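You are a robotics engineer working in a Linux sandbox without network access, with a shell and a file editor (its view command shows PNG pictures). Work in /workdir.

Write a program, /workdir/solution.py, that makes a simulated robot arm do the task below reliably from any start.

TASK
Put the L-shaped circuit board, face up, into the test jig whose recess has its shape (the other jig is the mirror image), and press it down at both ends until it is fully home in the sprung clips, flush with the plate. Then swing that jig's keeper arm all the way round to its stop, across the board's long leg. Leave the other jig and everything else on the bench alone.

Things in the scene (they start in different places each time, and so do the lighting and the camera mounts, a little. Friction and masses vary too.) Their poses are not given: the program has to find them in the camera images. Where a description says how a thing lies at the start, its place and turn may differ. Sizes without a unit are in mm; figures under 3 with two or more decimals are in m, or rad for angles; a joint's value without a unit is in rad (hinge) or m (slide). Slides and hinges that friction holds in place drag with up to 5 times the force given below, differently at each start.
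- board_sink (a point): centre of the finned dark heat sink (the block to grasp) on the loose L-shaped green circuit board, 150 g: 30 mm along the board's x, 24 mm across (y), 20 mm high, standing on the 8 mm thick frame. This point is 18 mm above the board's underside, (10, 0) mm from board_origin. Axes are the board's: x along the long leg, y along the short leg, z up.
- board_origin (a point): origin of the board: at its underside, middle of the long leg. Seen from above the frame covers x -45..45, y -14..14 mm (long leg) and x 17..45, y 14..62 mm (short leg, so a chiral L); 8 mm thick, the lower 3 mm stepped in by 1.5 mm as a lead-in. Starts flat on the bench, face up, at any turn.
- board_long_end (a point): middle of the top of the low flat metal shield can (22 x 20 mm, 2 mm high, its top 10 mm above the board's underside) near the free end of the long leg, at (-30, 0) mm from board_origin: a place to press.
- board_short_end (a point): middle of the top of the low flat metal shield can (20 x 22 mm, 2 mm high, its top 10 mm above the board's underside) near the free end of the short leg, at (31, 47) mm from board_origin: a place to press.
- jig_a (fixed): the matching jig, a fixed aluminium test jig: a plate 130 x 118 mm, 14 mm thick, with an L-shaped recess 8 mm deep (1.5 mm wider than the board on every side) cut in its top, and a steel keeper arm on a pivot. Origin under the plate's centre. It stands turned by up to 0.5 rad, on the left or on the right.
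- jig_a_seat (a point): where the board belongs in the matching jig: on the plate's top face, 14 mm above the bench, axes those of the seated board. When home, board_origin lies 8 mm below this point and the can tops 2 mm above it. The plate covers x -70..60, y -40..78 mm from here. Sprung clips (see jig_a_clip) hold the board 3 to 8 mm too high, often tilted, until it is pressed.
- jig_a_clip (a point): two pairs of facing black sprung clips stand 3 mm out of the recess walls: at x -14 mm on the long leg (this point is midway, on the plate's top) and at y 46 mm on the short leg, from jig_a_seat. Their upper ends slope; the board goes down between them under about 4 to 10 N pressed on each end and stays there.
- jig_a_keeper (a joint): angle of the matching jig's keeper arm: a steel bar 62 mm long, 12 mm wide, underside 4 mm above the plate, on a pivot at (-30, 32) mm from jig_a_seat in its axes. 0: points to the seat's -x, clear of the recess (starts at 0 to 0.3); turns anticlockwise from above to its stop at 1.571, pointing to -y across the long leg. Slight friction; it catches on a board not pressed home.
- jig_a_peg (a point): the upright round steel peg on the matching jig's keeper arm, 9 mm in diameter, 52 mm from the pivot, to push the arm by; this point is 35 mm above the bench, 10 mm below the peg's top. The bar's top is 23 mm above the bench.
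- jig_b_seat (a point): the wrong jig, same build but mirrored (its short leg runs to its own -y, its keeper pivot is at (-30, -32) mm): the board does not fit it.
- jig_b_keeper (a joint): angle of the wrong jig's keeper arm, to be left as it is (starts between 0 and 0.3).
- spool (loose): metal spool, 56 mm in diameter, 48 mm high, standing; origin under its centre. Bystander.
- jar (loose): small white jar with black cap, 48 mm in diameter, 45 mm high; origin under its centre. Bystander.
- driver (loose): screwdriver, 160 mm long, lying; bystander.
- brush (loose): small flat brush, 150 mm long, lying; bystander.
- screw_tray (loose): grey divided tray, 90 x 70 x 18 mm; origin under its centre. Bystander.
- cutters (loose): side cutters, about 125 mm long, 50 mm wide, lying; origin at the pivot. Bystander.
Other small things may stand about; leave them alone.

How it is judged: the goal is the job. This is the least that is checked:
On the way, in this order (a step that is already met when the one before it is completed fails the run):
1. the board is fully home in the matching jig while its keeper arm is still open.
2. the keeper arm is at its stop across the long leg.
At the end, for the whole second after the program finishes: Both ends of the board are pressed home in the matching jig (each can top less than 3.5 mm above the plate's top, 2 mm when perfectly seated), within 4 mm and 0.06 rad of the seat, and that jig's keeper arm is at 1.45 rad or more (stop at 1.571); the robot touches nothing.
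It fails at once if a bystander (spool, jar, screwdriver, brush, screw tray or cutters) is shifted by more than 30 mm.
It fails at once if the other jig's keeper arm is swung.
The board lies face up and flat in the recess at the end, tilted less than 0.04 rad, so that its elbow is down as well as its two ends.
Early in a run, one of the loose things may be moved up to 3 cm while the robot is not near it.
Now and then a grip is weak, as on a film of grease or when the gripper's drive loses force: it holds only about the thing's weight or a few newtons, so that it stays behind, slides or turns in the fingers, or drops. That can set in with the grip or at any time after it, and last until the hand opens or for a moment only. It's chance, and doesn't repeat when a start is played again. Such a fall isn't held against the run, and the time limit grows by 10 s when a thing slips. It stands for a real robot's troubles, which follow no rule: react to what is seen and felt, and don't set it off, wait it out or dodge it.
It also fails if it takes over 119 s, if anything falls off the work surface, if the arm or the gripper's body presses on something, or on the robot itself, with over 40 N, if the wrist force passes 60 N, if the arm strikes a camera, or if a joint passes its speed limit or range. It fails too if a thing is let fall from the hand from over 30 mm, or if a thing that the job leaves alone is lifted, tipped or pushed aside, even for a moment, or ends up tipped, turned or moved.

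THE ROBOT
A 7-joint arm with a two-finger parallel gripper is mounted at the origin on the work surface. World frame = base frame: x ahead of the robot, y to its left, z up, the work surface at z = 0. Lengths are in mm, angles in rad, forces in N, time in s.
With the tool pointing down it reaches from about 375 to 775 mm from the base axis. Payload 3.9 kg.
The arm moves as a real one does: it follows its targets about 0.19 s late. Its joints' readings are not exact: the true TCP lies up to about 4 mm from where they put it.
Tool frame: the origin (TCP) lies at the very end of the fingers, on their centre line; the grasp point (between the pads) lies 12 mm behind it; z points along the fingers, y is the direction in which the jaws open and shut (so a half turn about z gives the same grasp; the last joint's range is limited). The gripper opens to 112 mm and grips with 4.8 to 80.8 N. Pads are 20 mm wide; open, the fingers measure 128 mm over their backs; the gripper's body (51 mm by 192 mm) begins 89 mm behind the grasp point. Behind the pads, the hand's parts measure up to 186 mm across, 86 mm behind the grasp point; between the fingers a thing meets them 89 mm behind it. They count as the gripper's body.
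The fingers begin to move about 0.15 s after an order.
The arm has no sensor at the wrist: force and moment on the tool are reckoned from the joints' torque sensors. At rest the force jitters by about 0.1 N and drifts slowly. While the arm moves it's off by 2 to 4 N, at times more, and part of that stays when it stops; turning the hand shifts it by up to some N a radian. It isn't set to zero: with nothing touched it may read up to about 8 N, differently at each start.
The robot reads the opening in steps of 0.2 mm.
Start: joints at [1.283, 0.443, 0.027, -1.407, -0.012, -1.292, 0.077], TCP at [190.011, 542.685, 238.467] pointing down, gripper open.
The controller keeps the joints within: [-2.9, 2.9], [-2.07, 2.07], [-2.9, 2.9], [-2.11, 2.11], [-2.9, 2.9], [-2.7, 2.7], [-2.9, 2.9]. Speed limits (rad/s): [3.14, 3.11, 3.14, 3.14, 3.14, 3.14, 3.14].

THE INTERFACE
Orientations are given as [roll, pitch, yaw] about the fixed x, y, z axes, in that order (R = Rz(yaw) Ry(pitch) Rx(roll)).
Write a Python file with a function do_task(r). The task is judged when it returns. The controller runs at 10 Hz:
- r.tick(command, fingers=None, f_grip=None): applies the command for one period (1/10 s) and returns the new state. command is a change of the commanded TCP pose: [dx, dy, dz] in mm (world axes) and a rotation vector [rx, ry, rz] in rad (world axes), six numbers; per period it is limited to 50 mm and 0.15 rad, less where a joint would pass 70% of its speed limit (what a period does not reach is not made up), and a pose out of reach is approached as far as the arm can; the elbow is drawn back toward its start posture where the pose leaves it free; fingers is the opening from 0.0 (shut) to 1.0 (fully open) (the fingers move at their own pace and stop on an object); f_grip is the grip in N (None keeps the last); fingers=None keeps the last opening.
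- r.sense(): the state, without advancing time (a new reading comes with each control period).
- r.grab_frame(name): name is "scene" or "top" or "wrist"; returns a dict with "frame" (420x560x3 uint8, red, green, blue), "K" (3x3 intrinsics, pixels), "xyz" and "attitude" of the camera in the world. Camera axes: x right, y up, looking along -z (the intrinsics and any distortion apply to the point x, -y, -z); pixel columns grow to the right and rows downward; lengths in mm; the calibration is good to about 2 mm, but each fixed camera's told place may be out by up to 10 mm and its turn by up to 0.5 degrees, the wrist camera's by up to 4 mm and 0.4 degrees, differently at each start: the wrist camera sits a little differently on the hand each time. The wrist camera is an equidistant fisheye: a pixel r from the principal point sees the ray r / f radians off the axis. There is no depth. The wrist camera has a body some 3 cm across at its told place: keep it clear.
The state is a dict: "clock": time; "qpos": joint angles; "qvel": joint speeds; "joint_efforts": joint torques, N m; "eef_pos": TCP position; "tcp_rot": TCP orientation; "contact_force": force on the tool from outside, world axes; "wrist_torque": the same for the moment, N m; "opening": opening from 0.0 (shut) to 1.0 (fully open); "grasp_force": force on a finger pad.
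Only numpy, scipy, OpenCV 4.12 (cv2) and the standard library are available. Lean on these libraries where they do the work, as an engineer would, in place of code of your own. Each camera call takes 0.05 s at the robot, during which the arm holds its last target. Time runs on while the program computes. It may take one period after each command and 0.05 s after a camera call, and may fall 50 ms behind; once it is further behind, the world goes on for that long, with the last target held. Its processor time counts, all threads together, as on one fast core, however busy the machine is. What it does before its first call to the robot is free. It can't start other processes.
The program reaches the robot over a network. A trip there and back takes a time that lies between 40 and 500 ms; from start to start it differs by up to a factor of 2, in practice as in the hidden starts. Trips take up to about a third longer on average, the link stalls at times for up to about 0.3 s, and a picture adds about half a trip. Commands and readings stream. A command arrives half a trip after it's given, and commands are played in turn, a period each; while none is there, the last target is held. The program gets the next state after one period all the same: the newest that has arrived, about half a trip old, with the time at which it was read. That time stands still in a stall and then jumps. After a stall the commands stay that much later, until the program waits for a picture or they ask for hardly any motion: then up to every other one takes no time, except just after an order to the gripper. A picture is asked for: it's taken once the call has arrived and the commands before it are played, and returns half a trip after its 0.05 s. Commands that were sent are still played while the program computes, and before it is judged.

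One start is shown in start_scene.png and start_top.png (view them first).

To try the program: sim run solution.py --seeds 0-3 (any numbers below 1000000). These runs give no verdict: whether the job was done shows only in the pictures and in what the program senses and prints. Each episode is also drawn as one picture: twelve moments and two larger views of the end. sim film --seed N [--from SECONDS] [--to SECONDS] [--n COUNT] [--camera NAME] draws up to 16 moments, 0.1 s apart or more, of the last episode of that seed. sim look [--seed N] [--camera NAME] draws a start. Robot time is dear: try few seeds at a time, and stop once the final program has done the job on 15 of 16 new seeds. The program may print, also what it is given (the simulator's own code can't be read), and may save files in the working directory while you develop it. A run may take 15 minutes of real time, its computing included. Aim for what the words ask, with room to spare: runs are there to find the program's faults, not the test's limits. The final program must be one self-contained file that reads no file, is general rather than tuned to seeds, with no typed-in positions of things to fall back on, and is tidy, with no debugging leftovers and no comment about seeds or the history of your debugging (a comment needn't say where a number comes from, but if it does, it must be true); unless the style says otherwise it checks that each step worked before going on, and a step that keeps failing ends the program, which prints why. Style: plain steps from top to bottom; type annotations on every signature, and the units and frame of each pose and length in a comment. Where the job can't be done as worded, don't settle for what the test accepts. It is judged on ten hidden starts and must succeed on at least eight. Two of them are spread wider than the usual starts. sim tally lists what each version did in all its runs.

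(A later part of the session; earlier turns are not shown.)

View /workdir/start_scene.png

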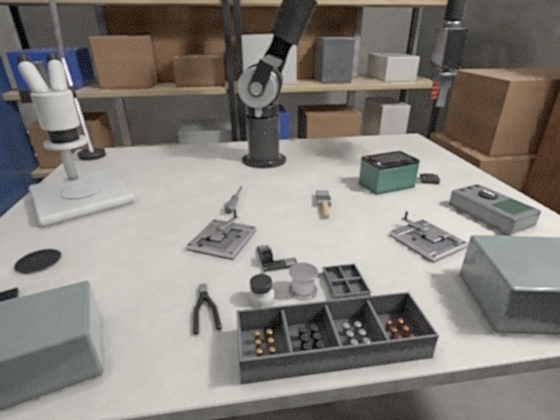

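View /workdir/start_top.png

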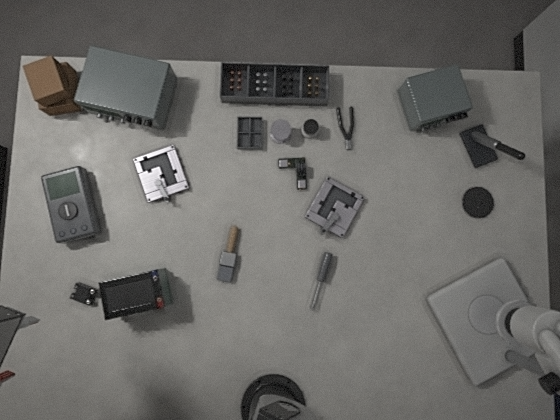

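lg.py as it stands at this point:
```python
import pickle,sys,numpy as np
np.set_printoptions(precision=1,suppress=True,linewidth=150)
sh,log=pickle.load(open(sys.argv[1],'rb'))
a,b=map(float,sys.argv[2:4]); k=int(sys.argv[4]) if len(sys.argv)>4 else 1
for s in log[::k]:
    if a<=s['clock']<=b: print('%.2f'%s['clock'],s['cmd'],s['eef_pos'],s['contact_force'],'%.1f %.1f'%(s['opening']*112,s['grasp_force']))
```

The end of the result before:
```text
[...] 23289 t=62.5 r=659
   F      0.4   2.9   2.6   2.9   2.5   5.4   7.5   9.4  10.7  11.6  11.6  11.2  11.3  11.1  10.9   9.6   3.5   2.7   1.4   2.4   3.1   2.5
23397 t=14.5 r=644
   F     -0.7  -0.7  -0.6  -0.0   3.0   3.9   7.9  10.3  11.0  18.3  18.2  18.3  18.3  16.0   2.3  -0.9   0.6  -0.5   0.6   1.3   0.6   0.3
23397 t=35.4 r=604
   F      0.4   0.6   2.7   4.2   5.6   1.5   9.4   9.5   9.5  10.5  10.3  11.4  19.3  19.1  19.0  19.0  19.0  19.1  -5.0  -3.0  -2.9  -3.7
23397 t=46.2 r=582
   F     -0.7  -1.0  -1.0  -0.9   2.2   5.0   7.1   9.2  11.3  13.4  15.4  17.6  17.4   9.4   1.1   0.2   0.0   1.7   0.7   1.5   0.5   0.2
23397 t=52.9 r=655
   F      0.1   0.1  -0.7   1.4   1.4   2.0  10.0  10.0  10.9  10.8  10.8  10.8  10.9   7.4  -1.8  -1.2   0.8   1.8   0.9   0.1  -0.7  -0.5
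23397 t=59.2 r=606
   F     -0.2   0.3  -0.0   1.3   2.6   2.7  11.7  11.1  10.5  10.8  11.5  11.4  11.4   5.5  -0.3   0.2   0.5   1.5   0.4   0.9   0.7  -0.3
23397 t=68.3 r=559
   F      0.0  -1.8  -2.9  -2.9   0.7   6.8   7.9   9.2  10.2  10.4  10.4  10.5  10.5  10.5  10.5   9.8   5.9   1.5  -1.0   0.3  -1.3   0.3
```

```bash
cd /workdir; python3 lg.py d/run_17992223289.pkl 20.8 23; cat > inj.py <<'E'

_lu=line_up
def line_up(arm,held,seat):
    if _G.get('did'): return _lu(arm,held,seat)
    _G['did']=1
    goal=seat@pose(OFF[:3],(0,0,OFF[3]))@np.linalg.inv(held)
    arm.move(raised(goal,40)); arm.move(goal,100); arm.settle(0.7)
    arm.set_jaws(45); arm.hold(3); arm.rise(76); arm.settle(); arm.set_jaws(0)
    return None
E
i=0; for o in "(0.5,0.5,3,0)" "(6,-9,3,0.12)" "(10,-45,3,-0.1)"; do (cat dev.py; echo "OFF=$o"; cat inj.py) > inj$i.py; sim run inj$i.py --seeds $((12+i)) | tee o$i.txt; i=$((i+1)); done
```

```text
20.82 [571.4  29.1  17.5] [571.5  29.5  22.2] [3.1 3.7 1.5] 39.1 0.0
20.93 [571.4  29.1  17.5] [571.5  29.5  19.6] [2.6 3.5 1.6] 39.1 0.0
21.02 [571.4  29.1  17.5] [571.7  29.4  18.8] [3.  3.6 1.9] 39.1 0.0
21.12 [571.4  29.1  17.5] [571.7  29.4  18.5] [2.7 3.8 2. ] 39.1 0.0
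21.22 [571.4  29.1  17.5] [571.7  29.5  18.4] [2.8 3.6 2. ] 39.1 0.0
21.32 [571.4  29.1  17.5] [571.7  29.4  18.2] [2.8 3.5 1.8] 39.1 0.0
21.43 [571.4  29.1  17.5] [571.7  29.4  18.2] [2.9 3.5 1.6] 39.1 0.0
21.52 [571.4  29.1  17.5] [571.6  29.5  18. ] [3.  3.7 1.6] 39.1 0.0
21.62 [571.4  29.1  17.5] [571.5  29.4  17.9] [2.8 3.7 1.9] 35.5 0.0
21.73 [571.4  29.1  17.5] [571.5  29.4  17.9] [1.6 1.1 2.8] 24.4 0.1
21.82 [571.4  29.1  17.5] [571.5  29.4  17.8] [1.4 3.6 5.7] 23.4 60.0
21.93 [571.4  29.1  18.4] [571.6  29.4  17.8] [0.4 3.6 8.2] 23.4 60.0
22.02 [571.4  29.1  22.3] [571.6  29.4  17.8] [-0.3  3.6 10.6] 23.4 60.0
22.12 [571.4  29.1  30.2] [571.6  29.4  17.8] [-0.7  3.9 12.8] 23.4 60.0
22.23 [571.4  29.1  40.9] [571.7  29.4  17.8] [-0.6  4.2 14.1] 23.4 60.0
22.32 [571.4  29.1  52.6] [571.7  29.4  17.8] [4.  3.5 3.2] 23.4 60.0
22.43 [571.4  29.1  63.3] [569.   29.3  20.3] [ 3.8  4.3 -0.4] 23.4 60.0
22.52 [571.4  29.1  71.1] [567.2  29.   28.8] [ 3.1  3.4 -0.1] 23.4 60.0
22.62 [571.4  29.1  75. ] [569.4  29.1  41.6] [2.9 4.9 0.7] 23.4 60.0
22.73 [571.4  29.1  76. ] [570.9  29.1  54.2] [2.1 5.  0.2] 23.4 60.0
22.82 [572.5  30.5  76. ] [571.6  29.4  64.4] [ 1.1  4.6 -0.6] 23.4 60.0
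22.93 [576.8  36.3  76. ] [571.8  29.6  71.2] [1.5 4.9 1.6] 23.4 60.0
seed 12: stopped at 38.97 s: the program stopped with an error, or used up its computing time (38.97 s, 2.02 s of it while the program computed)
  peaks (forces smoothed over 0.04 s; joint_speed as a share of its limit): {'wrist_N': 17.78, 'joint_speed': 0.33}
  printed:
    Traceback (most recent call last):
      File "/workdir/inj0.py", line 753, in do_task
        try: _do(R); R.grab_frame('wrist')
             ~~~^^^
      File "/workdir/inj0.py", line 714, in do_task
        seat_board(arm, survey_board(top), seat)
        ~~~~~~~~~~^^^^^^^^^^^^^^^^^^^^^^^^^^^^^^
      File "/workdir/inj0.py", line 660, in seat_board
        board = find_board(arm, bring_to_jig(arm, board, seat))
                                ~~~~~~~~~~~~^^^^^^^^^^^^^^^^^^
      File "/workdir/inj0.py", line 611, in bring_to_jig
        and lower_into_recess(arm, held, seat)):
            ~~~~~~~~~~~~~~~~~^^^^^^^^^^^^^^^^^
      File "/workdir/inj0.py", line 590, in lower_into_recess
        held = line_up(arm, held, seat)
      File "/workdir/inj0.py", line 765, in line_up
        arm.set_jaws(45); arm.hold(3); arm.rise(76); arm.settle(); arm.set_jaws(0)
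                          ^^^^^^^^
    AttributeError: 'Arm' object has no attribute 'hold'
      7.1 sight_jig [ 484.98 -408.99   16.23    0.      0.     -0.31] best 0.95
     10.6 sight_jig [ 486.51 -409.91   16.27    0.      0.     -0.31] best 0.97
       off [-1.08  0.68  0.76]
     17.0 touch_plate [ 485.28 -410.22   15.5     0.      0.     -0.31] 
     22.7 find_board [ 603.77 -116.84    2.13    0.      0.      1.95] best 1.00
    The board slipped out of the fingers.
     29.5 find_board [ 602.48 -116.42    2.07    0.      0.      1.95] best 0.99
    d/run_17992224025.pkl
seed 12 drawn, picture: /workdir/pics/film_16_12.png
1 run
seed 13: stopped at 30.30 s: the program stopped with an error, or used up its computing time (30.3 s, 1.66 s of it while the program computed)
  peaks (forces smoothed over 0.04 s; joint_speed as a share of its limit): {'wrist_N': 18.74, 'joint_speed': 0.33}
  printed:
    Traceback (most recent call last):
      File "/workdir/inj1.py", line 753, in do_task
        try: _do(R); R.grab_frame('wrist')
             ~~~^^^
      File "/workdir/inj1.py", line 714, in do_task
        seat_board(arm, survey_board(top), seat)
        ~~~~~~~~~~^^^^^^^^^^^^^^^^^^^^^^^^^^^^^^
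      File "/workdir/inj1.py", line 660, in seat_board
        board = find_board(arm, bring_to_jig(arm, board, seat))
                                ~~~~~~~~~~~~^^^^^^^^^^^^^^^^^^
      File "/workdir/inj1.py", line 611, in bring_to_jig
        and lower_into_recess(arm, held, seat)):
            ~~~~~~~~~~~~~~~~~^^^^^^^^^^^^^^^^^
      File "/workdir/inj1.py", line 590, in lower_into_recess
        held = line_up(arm, held, seat)
      File "/workdir/inj1.py", line 765, in line_up
        arm.set_jaws(45); arm.hold(3); arm.rise(76); arm.settle(); arm.set_jaws(0)
                          ^^^^^^^^
    AttributeError: 'Arm' object has no attribute 'hold'
      6.2 sight_jig [ 615.72 -239.62   15.55    0.      0.     -0.23] best 0.97
      9.4 sight_jig [ 613.01 -241.58   15.41    0.      0.     -0.23] best 0.97
       off [-0.18 -2.37 -0.18]
     15.1 touch_plate [ 613.37 -239.23   15.59    0.      0.     -0.23] 
     20.5 find_board [578.32 -79.96   2.55   0.     0.     1.19] best 1.00
    d/run_17992224366.pkl
seed 13 drawn, picture: /workdir/pics/film_17_13.png
1 run
seed 14: stopped at 31.02 s: the program stopped with an error, or used up its computing time (31.02 s, 1.75 s of it while the program computed)
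  peaks (forces smoothed over 0.04 s; joint_speed as a share of its limit): {'wrist_N': 50.13, 'joint_speed': 0.33}
  printed:
    Traceback (most recent call last):
      File "/workdir/inj2.py", line 753, in do_task
        try: _do(R); R.grab_frame('wrist')
             ~~~^^^
      File "/workdir/inj2.py", line 714, in do_task
        seat_board(arm, survey_board(top), seat)
        ~~~~~~~~~~^^^^^^^^^^^^^^^^^^^^^^^^^^^^^^
      File "/workdir/inj2.py", line 660, in seat_board
        board = find_board(arm, bring_to_jig(arm, board, seat))
                                ~~~~~~~~~~~~^^^^^^^^^^^^^^^^^^
      File "/workdir/inj2.py", line 611, in bring_to_jig
        and lower_into_recess(arm, held, seat)):
            ~~~~~~~~~~~~~~~~~^^^^^^^^^^^^^^^^^
      File "/workdir/inj2.py", line 590, in lower_into_recess
        held = line_up(arm, held, seat)
      File "/workdir/inj2.py", line 765, in line_up
        arm.set_jaws(45); arm.hold(3); arm.rise(76); arm.settle(); arm.set_jaws(0)
                          ^^^^^^^^
    AttributeError: 'Arm' object has no attribute 'hold'
      5.8 sight_jig [ 641.26 -146.95   14.64    0.      0.      0.37] best 0.92
      9.1 sight_jig [ 638.89 -146.88   14.86    0.      0.      0.37] best 0.94
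       off [ 1.54 -0.6  -0.66]
     15.2 touch_plate [ 640.11 -145.76   15.52    0.      0.      0.37] 
     21.0 find_board [526.74  67.43   2.24   0.     0.     1.91] best 0.99
    d/run_17992224697.pkl
seed 14 drawn, picture: /workdir/pics/film_18_14.png
1 run
```

```bash
cd /workdir; python3 lg.py d/run_17992224697.pkl 28.5 32; sim film --seed 14 --from 28.5 --to 31 --n 4 --camera wrist
```

```text
28.53 [ 675.5 -181.3   33.5] [ 676.4 -181.8   37.5] [-7.   5.9 48.4] 23.0 60.3
28.63 [ 675.5 -181.3   33.5] [ 676.4 -181.8   37.6] [-7.1  5.9 48.5] 23.0 60.3
28.73 [ 675.5 -181.3   33.5] [ 676.4 -181.8   37.5] [-7.1  5.9 48.3] 23.0 60.3
28.83 [ 675.5 -181.3   33.5] [ 676.3 -181.8   37.5] [-7.   5.9 48.5] 23.0 60.3
28.93 [ 675.5 -181.3   33.5] [ 676.4 -181.8   37.5] [-7.   5.9 48.5] 23.0 60.3
29.03 [ 675.5 -181.3   33.5] [ 676.3 -181.8   37.5] [-7.   5.8 48.6] 23.0 60.3
29.13 [ 675.5 -181.3   33.5] [ 676.3 -181.8   37.5] [-7.2  5.7 48.5] 23.0 60.3
29.23 [ 675.5 -181.3   33.5] [ 676.4 -181.8   37.6] [-7.1  5.7 48.6] 23.0 60.3
29.33 [ 675.5 -181.3   33.5] [ 676.4 -181.8   37.6] [-7.1  5.8 48.7] 23.0 60.3
29.43 [ 675.5 -181.3   33.5] [ 676.3 -181.9   37.6] [-7.2  5.7 48.7] 23.0 60.3
29.53 [ 675.5 -181.3   33.5] [ 676.4 -181.8   37.6] [-7.2  5.7 48.7] 23.0 60.3
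29.62 [ 675.5 -181.3   33.5] [ 676.4 -181.9   37.6] [-7.2  5.6 48.8] 23.0 60.3
29.73 [ 675.5 -181.3   33.5] [ 676.4 -181.8   37.6] [-7.2  5.7 48.8] 23.0 60.3
29.83 [ 675.5 -181.3   33.5] [ 676.4 -181.8   37.5] [-7.3  5.7 48.9] 23.0 60.3
29.93 [ 675.5 -181.3   33.5] [ 676.4 -181.8   37.6] [-7.3  5.6 48.8] 23.0 60.3
30.03 [ 675.5 -181.3   33.5] [ 676.4 -181.9   37.6] [-7.2  5.6 49. ] 23.0 60.3
30.12 [ 675.5 -181.3   33.5] [ 676.4 -181.9   37.6] [-7.3  5.6 49. ] 23.0 60.3
30.23 [ 675.5 -181.3   33.5] [ 676.4 -181.9   37.6] [-7.4  5.5 49. ] 23.0 60.3
30.32 [ 675.5 -181.3   33.5] [ 676.4 -181.9   37.6] [-7.3  5.5 49. ] 23.0 60.3
30.43 [ 675.5 -181.3   33.5] [ 676.4 -181.9   37.6] [-7.4  5.6 49. ] 23.0 60.3
30.52 [ 675.5 -181.3   33.5] [ 676.4 -181.9   37.6] [-7.4  5.6 49.1] 23.0 60.3
30.63 [ 675.5 -181.3   33.5] [ 676.4 -181.9   37.6] [-7.4  5.5 49.2] 23.0 60.3
30.73 [ 675.5 -181.3   33.5] [ 677.1 -182.1   35.4] [2.4 0.4 0.9] 27.2 0.0
30.83 [ 675.5 -181.3   33.5] [ 675.6 -180.9   33.8] [ 2.1  1.3 -0.1] 39.5 0.0
30.93 [ 675.5 -181.3   33.5] [ 675.5 -181.    33.5] [2.3 1.3 0.5] 44.3 0.0
picture: /workdir/pics/part_0_14.png
```

View /workdir/pics/part_0_14.png

```bash
cd /workdir; python3 lg.py d/run_17992224697.pkl 27 28.6
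```

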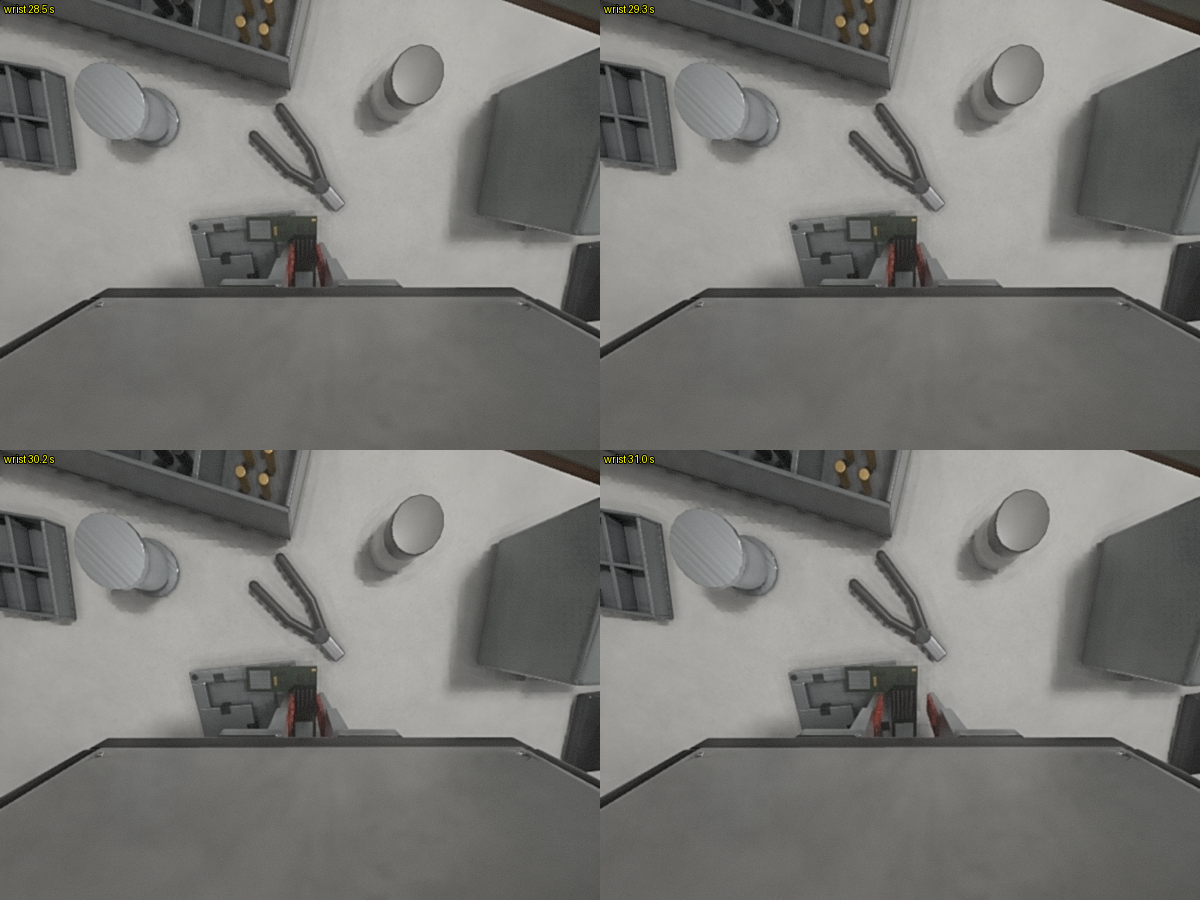

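```text
27.03 [ 675.5 -181.3   72.9] [ 666.4 -164.9   75.9] [ 0.7  0.9 -2.8] 23.0 60.0
27.13 [ 675.5 -181.3   70.2] [ 671.1 -174.    74.6] [ 1.9  0.4 -3.2] 23.0 60.0
27.23 [ 675.5 -181.3   64.9] [ 673.6 -178.7   73.8] [ 2.   0.4 -2.4] 23.0 60.0
27.33 [ 675.5 -181.3   57.5] [ 674.8 -180.3   73.4] [ 3.1  1.9 -2.7] 23.0 60.0
27.43 [ 675.5 -181.3   49.5] [ 675.2 -180.4   72.6] [ 3.6  2.5 -2.5] 23.0 60.0
27.53 [ 675.5 -181.3   42.2] [ 677.  -180.7   70.3] [ 3.3  2.5 -1.5] 23.0 60.0
27.63 [ 675.5 -181.3   36.9] [ 677.2 -180.8   63.9] [ 1.5  0.7 -1.6] 23.0 60.0
27.73 [ 675.5 -181.3   34.2] [ 676.3 -180.8   55.6] [-0.6  0.4 -2.1] 23.0 60.0
27.82 [ 675.5 -181.3   33.5] [ 675.9 -180.9   48.4] [-1.3  0.6 -1.9] 23.0 60.0
27.93 [ 675.5 -181.3   33.5] [ 675.6 -180.9   41.4] [ 0.2  1.1 -1.9] 23.0 60.0
28.03 [ 675.5 -181.3   33.5] [ 675.5 -181.1   37.8] [-2.   2.4 15.8] 23.0 60.0
28.13 [ 675.5 -181.3   33.5] [ 675.9 -181.4   37.7] [-5.7  4.4 33.8] 23.0 60.1
28.23 [ 675.5 -181.3   33.5] [ 676.2 -181.6   37.5] [-7.4  6.3 48.1] 23.0 60.2
28.33 [ 675.5 -181.3   33.5] [ 676.4 -181.8   37.6] [-6.3  5.8 47.8] 23.0 60.3
28.43 [ 675.5 -181.3   33.5] [ 676.4 -181.8   37.6] [-7.1  5.9 48.3] 23.0 60.3
28.53 [ 675.5 -181.3   33.5] [ 676.4 -181.8   37.5] [-7.   5.9 48.4] 23.0 60.3
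```

```bash
cd /workdir; python3 lg.py d/run_17992224697.pkl 22.5 27 2; sim film --seed 14 --from 23.5 --to 27.5 --n 4 --camera wrist
```

```text
22.63 [523.4  76.9  17.2] [524.7  77.4  33.4] [ 2.4  0.3 -0.2] 39.1 0.0
22.83 [523.4  76.9  17.2] [523.7  77.2  21.4] [2.3 2.  0.7] 39.1 0.0
23.03 [523.4  76.9  17.2] [523.5  77.2  18.3] [1.8 1.1 1. ] 39.1 0.0
23.23 [523.4  76.9  17.2] [522.6  77.   17.7] [1.9 1.3 0.8] 39.1 0.0
23.43 [523.4  76.9  17.2] [521.4  76.7  17.1] [1.7 0.9 0.6] 39.1 0.0
23.62 [523.4  76.9  17.2] [522.6  77.   17.5] [2.1 1.1 0.7] 34.8 0.0
23.82 [523.4  76.9  18.2] [523.3  77.2  17.6] [ 1.7  0.8 -0.7] 23.4 60.0
24.03 [523.4  76.9  30. ] [523.7  77.3  17.8] [ 1.8  0.6 -1.3] 23.4 60.0
24.23 [523.4  76.9  52.5] [523.5  77.3  18.9] [ 2.5  1.5 -2.7] 23.4 60.0
24.43 [523.4  76.9  71.1] [522.4  77.   32.6] [ 2.1  0.2 -3.4] 23.4 60.0
24.63 [523.4  76.9  76. ] [523.9  77.2  56.7] [ 1.9  0.3 -2.8] 23.4 60.0
24.83 [528.6  71.4  76. ] [524.1  77.3  72.2] [ 1.9  2.  -2.2] 23.4 60.0
25.02 [547.7  49.6  76. ] [524.4  76.6  76.3] [ 1.   2.5 -2. ] 23.4 60.0
25.23 [570.5  19.8  76. ] [534.7  70.   81. ] [ 1.2  1.1 -1.3] 23.4 60.0
25.43 [591.6 -12.4  76. ] [553.9  48.8  81. ] [ 0.8  1.5 -3.8] 23.4 60.0
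25.63 [610.8 -46.8  76. ] [575.9  19.2  81. ] [ 0.6  1.8 -0.8] 23.4 60.0
25.83 [627.9 -83.4  76. ] [596.9 -13.1  81. ] [ 0.8  2.4 -1.9] 23.4 60.0
26.03 [ 642.3 -120.4   76. ] [616.  -47.8  81.2] [ 0.2  1.  -1.3] 23.4 60.0
26.23 [ 648.9 -140.4   76. ] [633.1 -84.6  81.3] [ 2.7  2.9 -4. ] 23.4 60.0
26.43 [ 650.5 -143.7   75.9] [ 645.6 -118.4   81.1] [ 1.7 -0.7 -2.5] 23.4 60.0
26.62 [ 662.7 -161.4   74.8] [ 650.1 -136.    81.2] [ 2.2  1.4 -0.9] 23.4 60.0
26.83 [ 674.4 -179.6   73.6] [ 654.4 -145.2   78.9] [-0.8  2.  -1.2] 23.0 60.0
picture: /workdir/pics/part_1_14.png
```

View /workdir/pics/part_1_14.png

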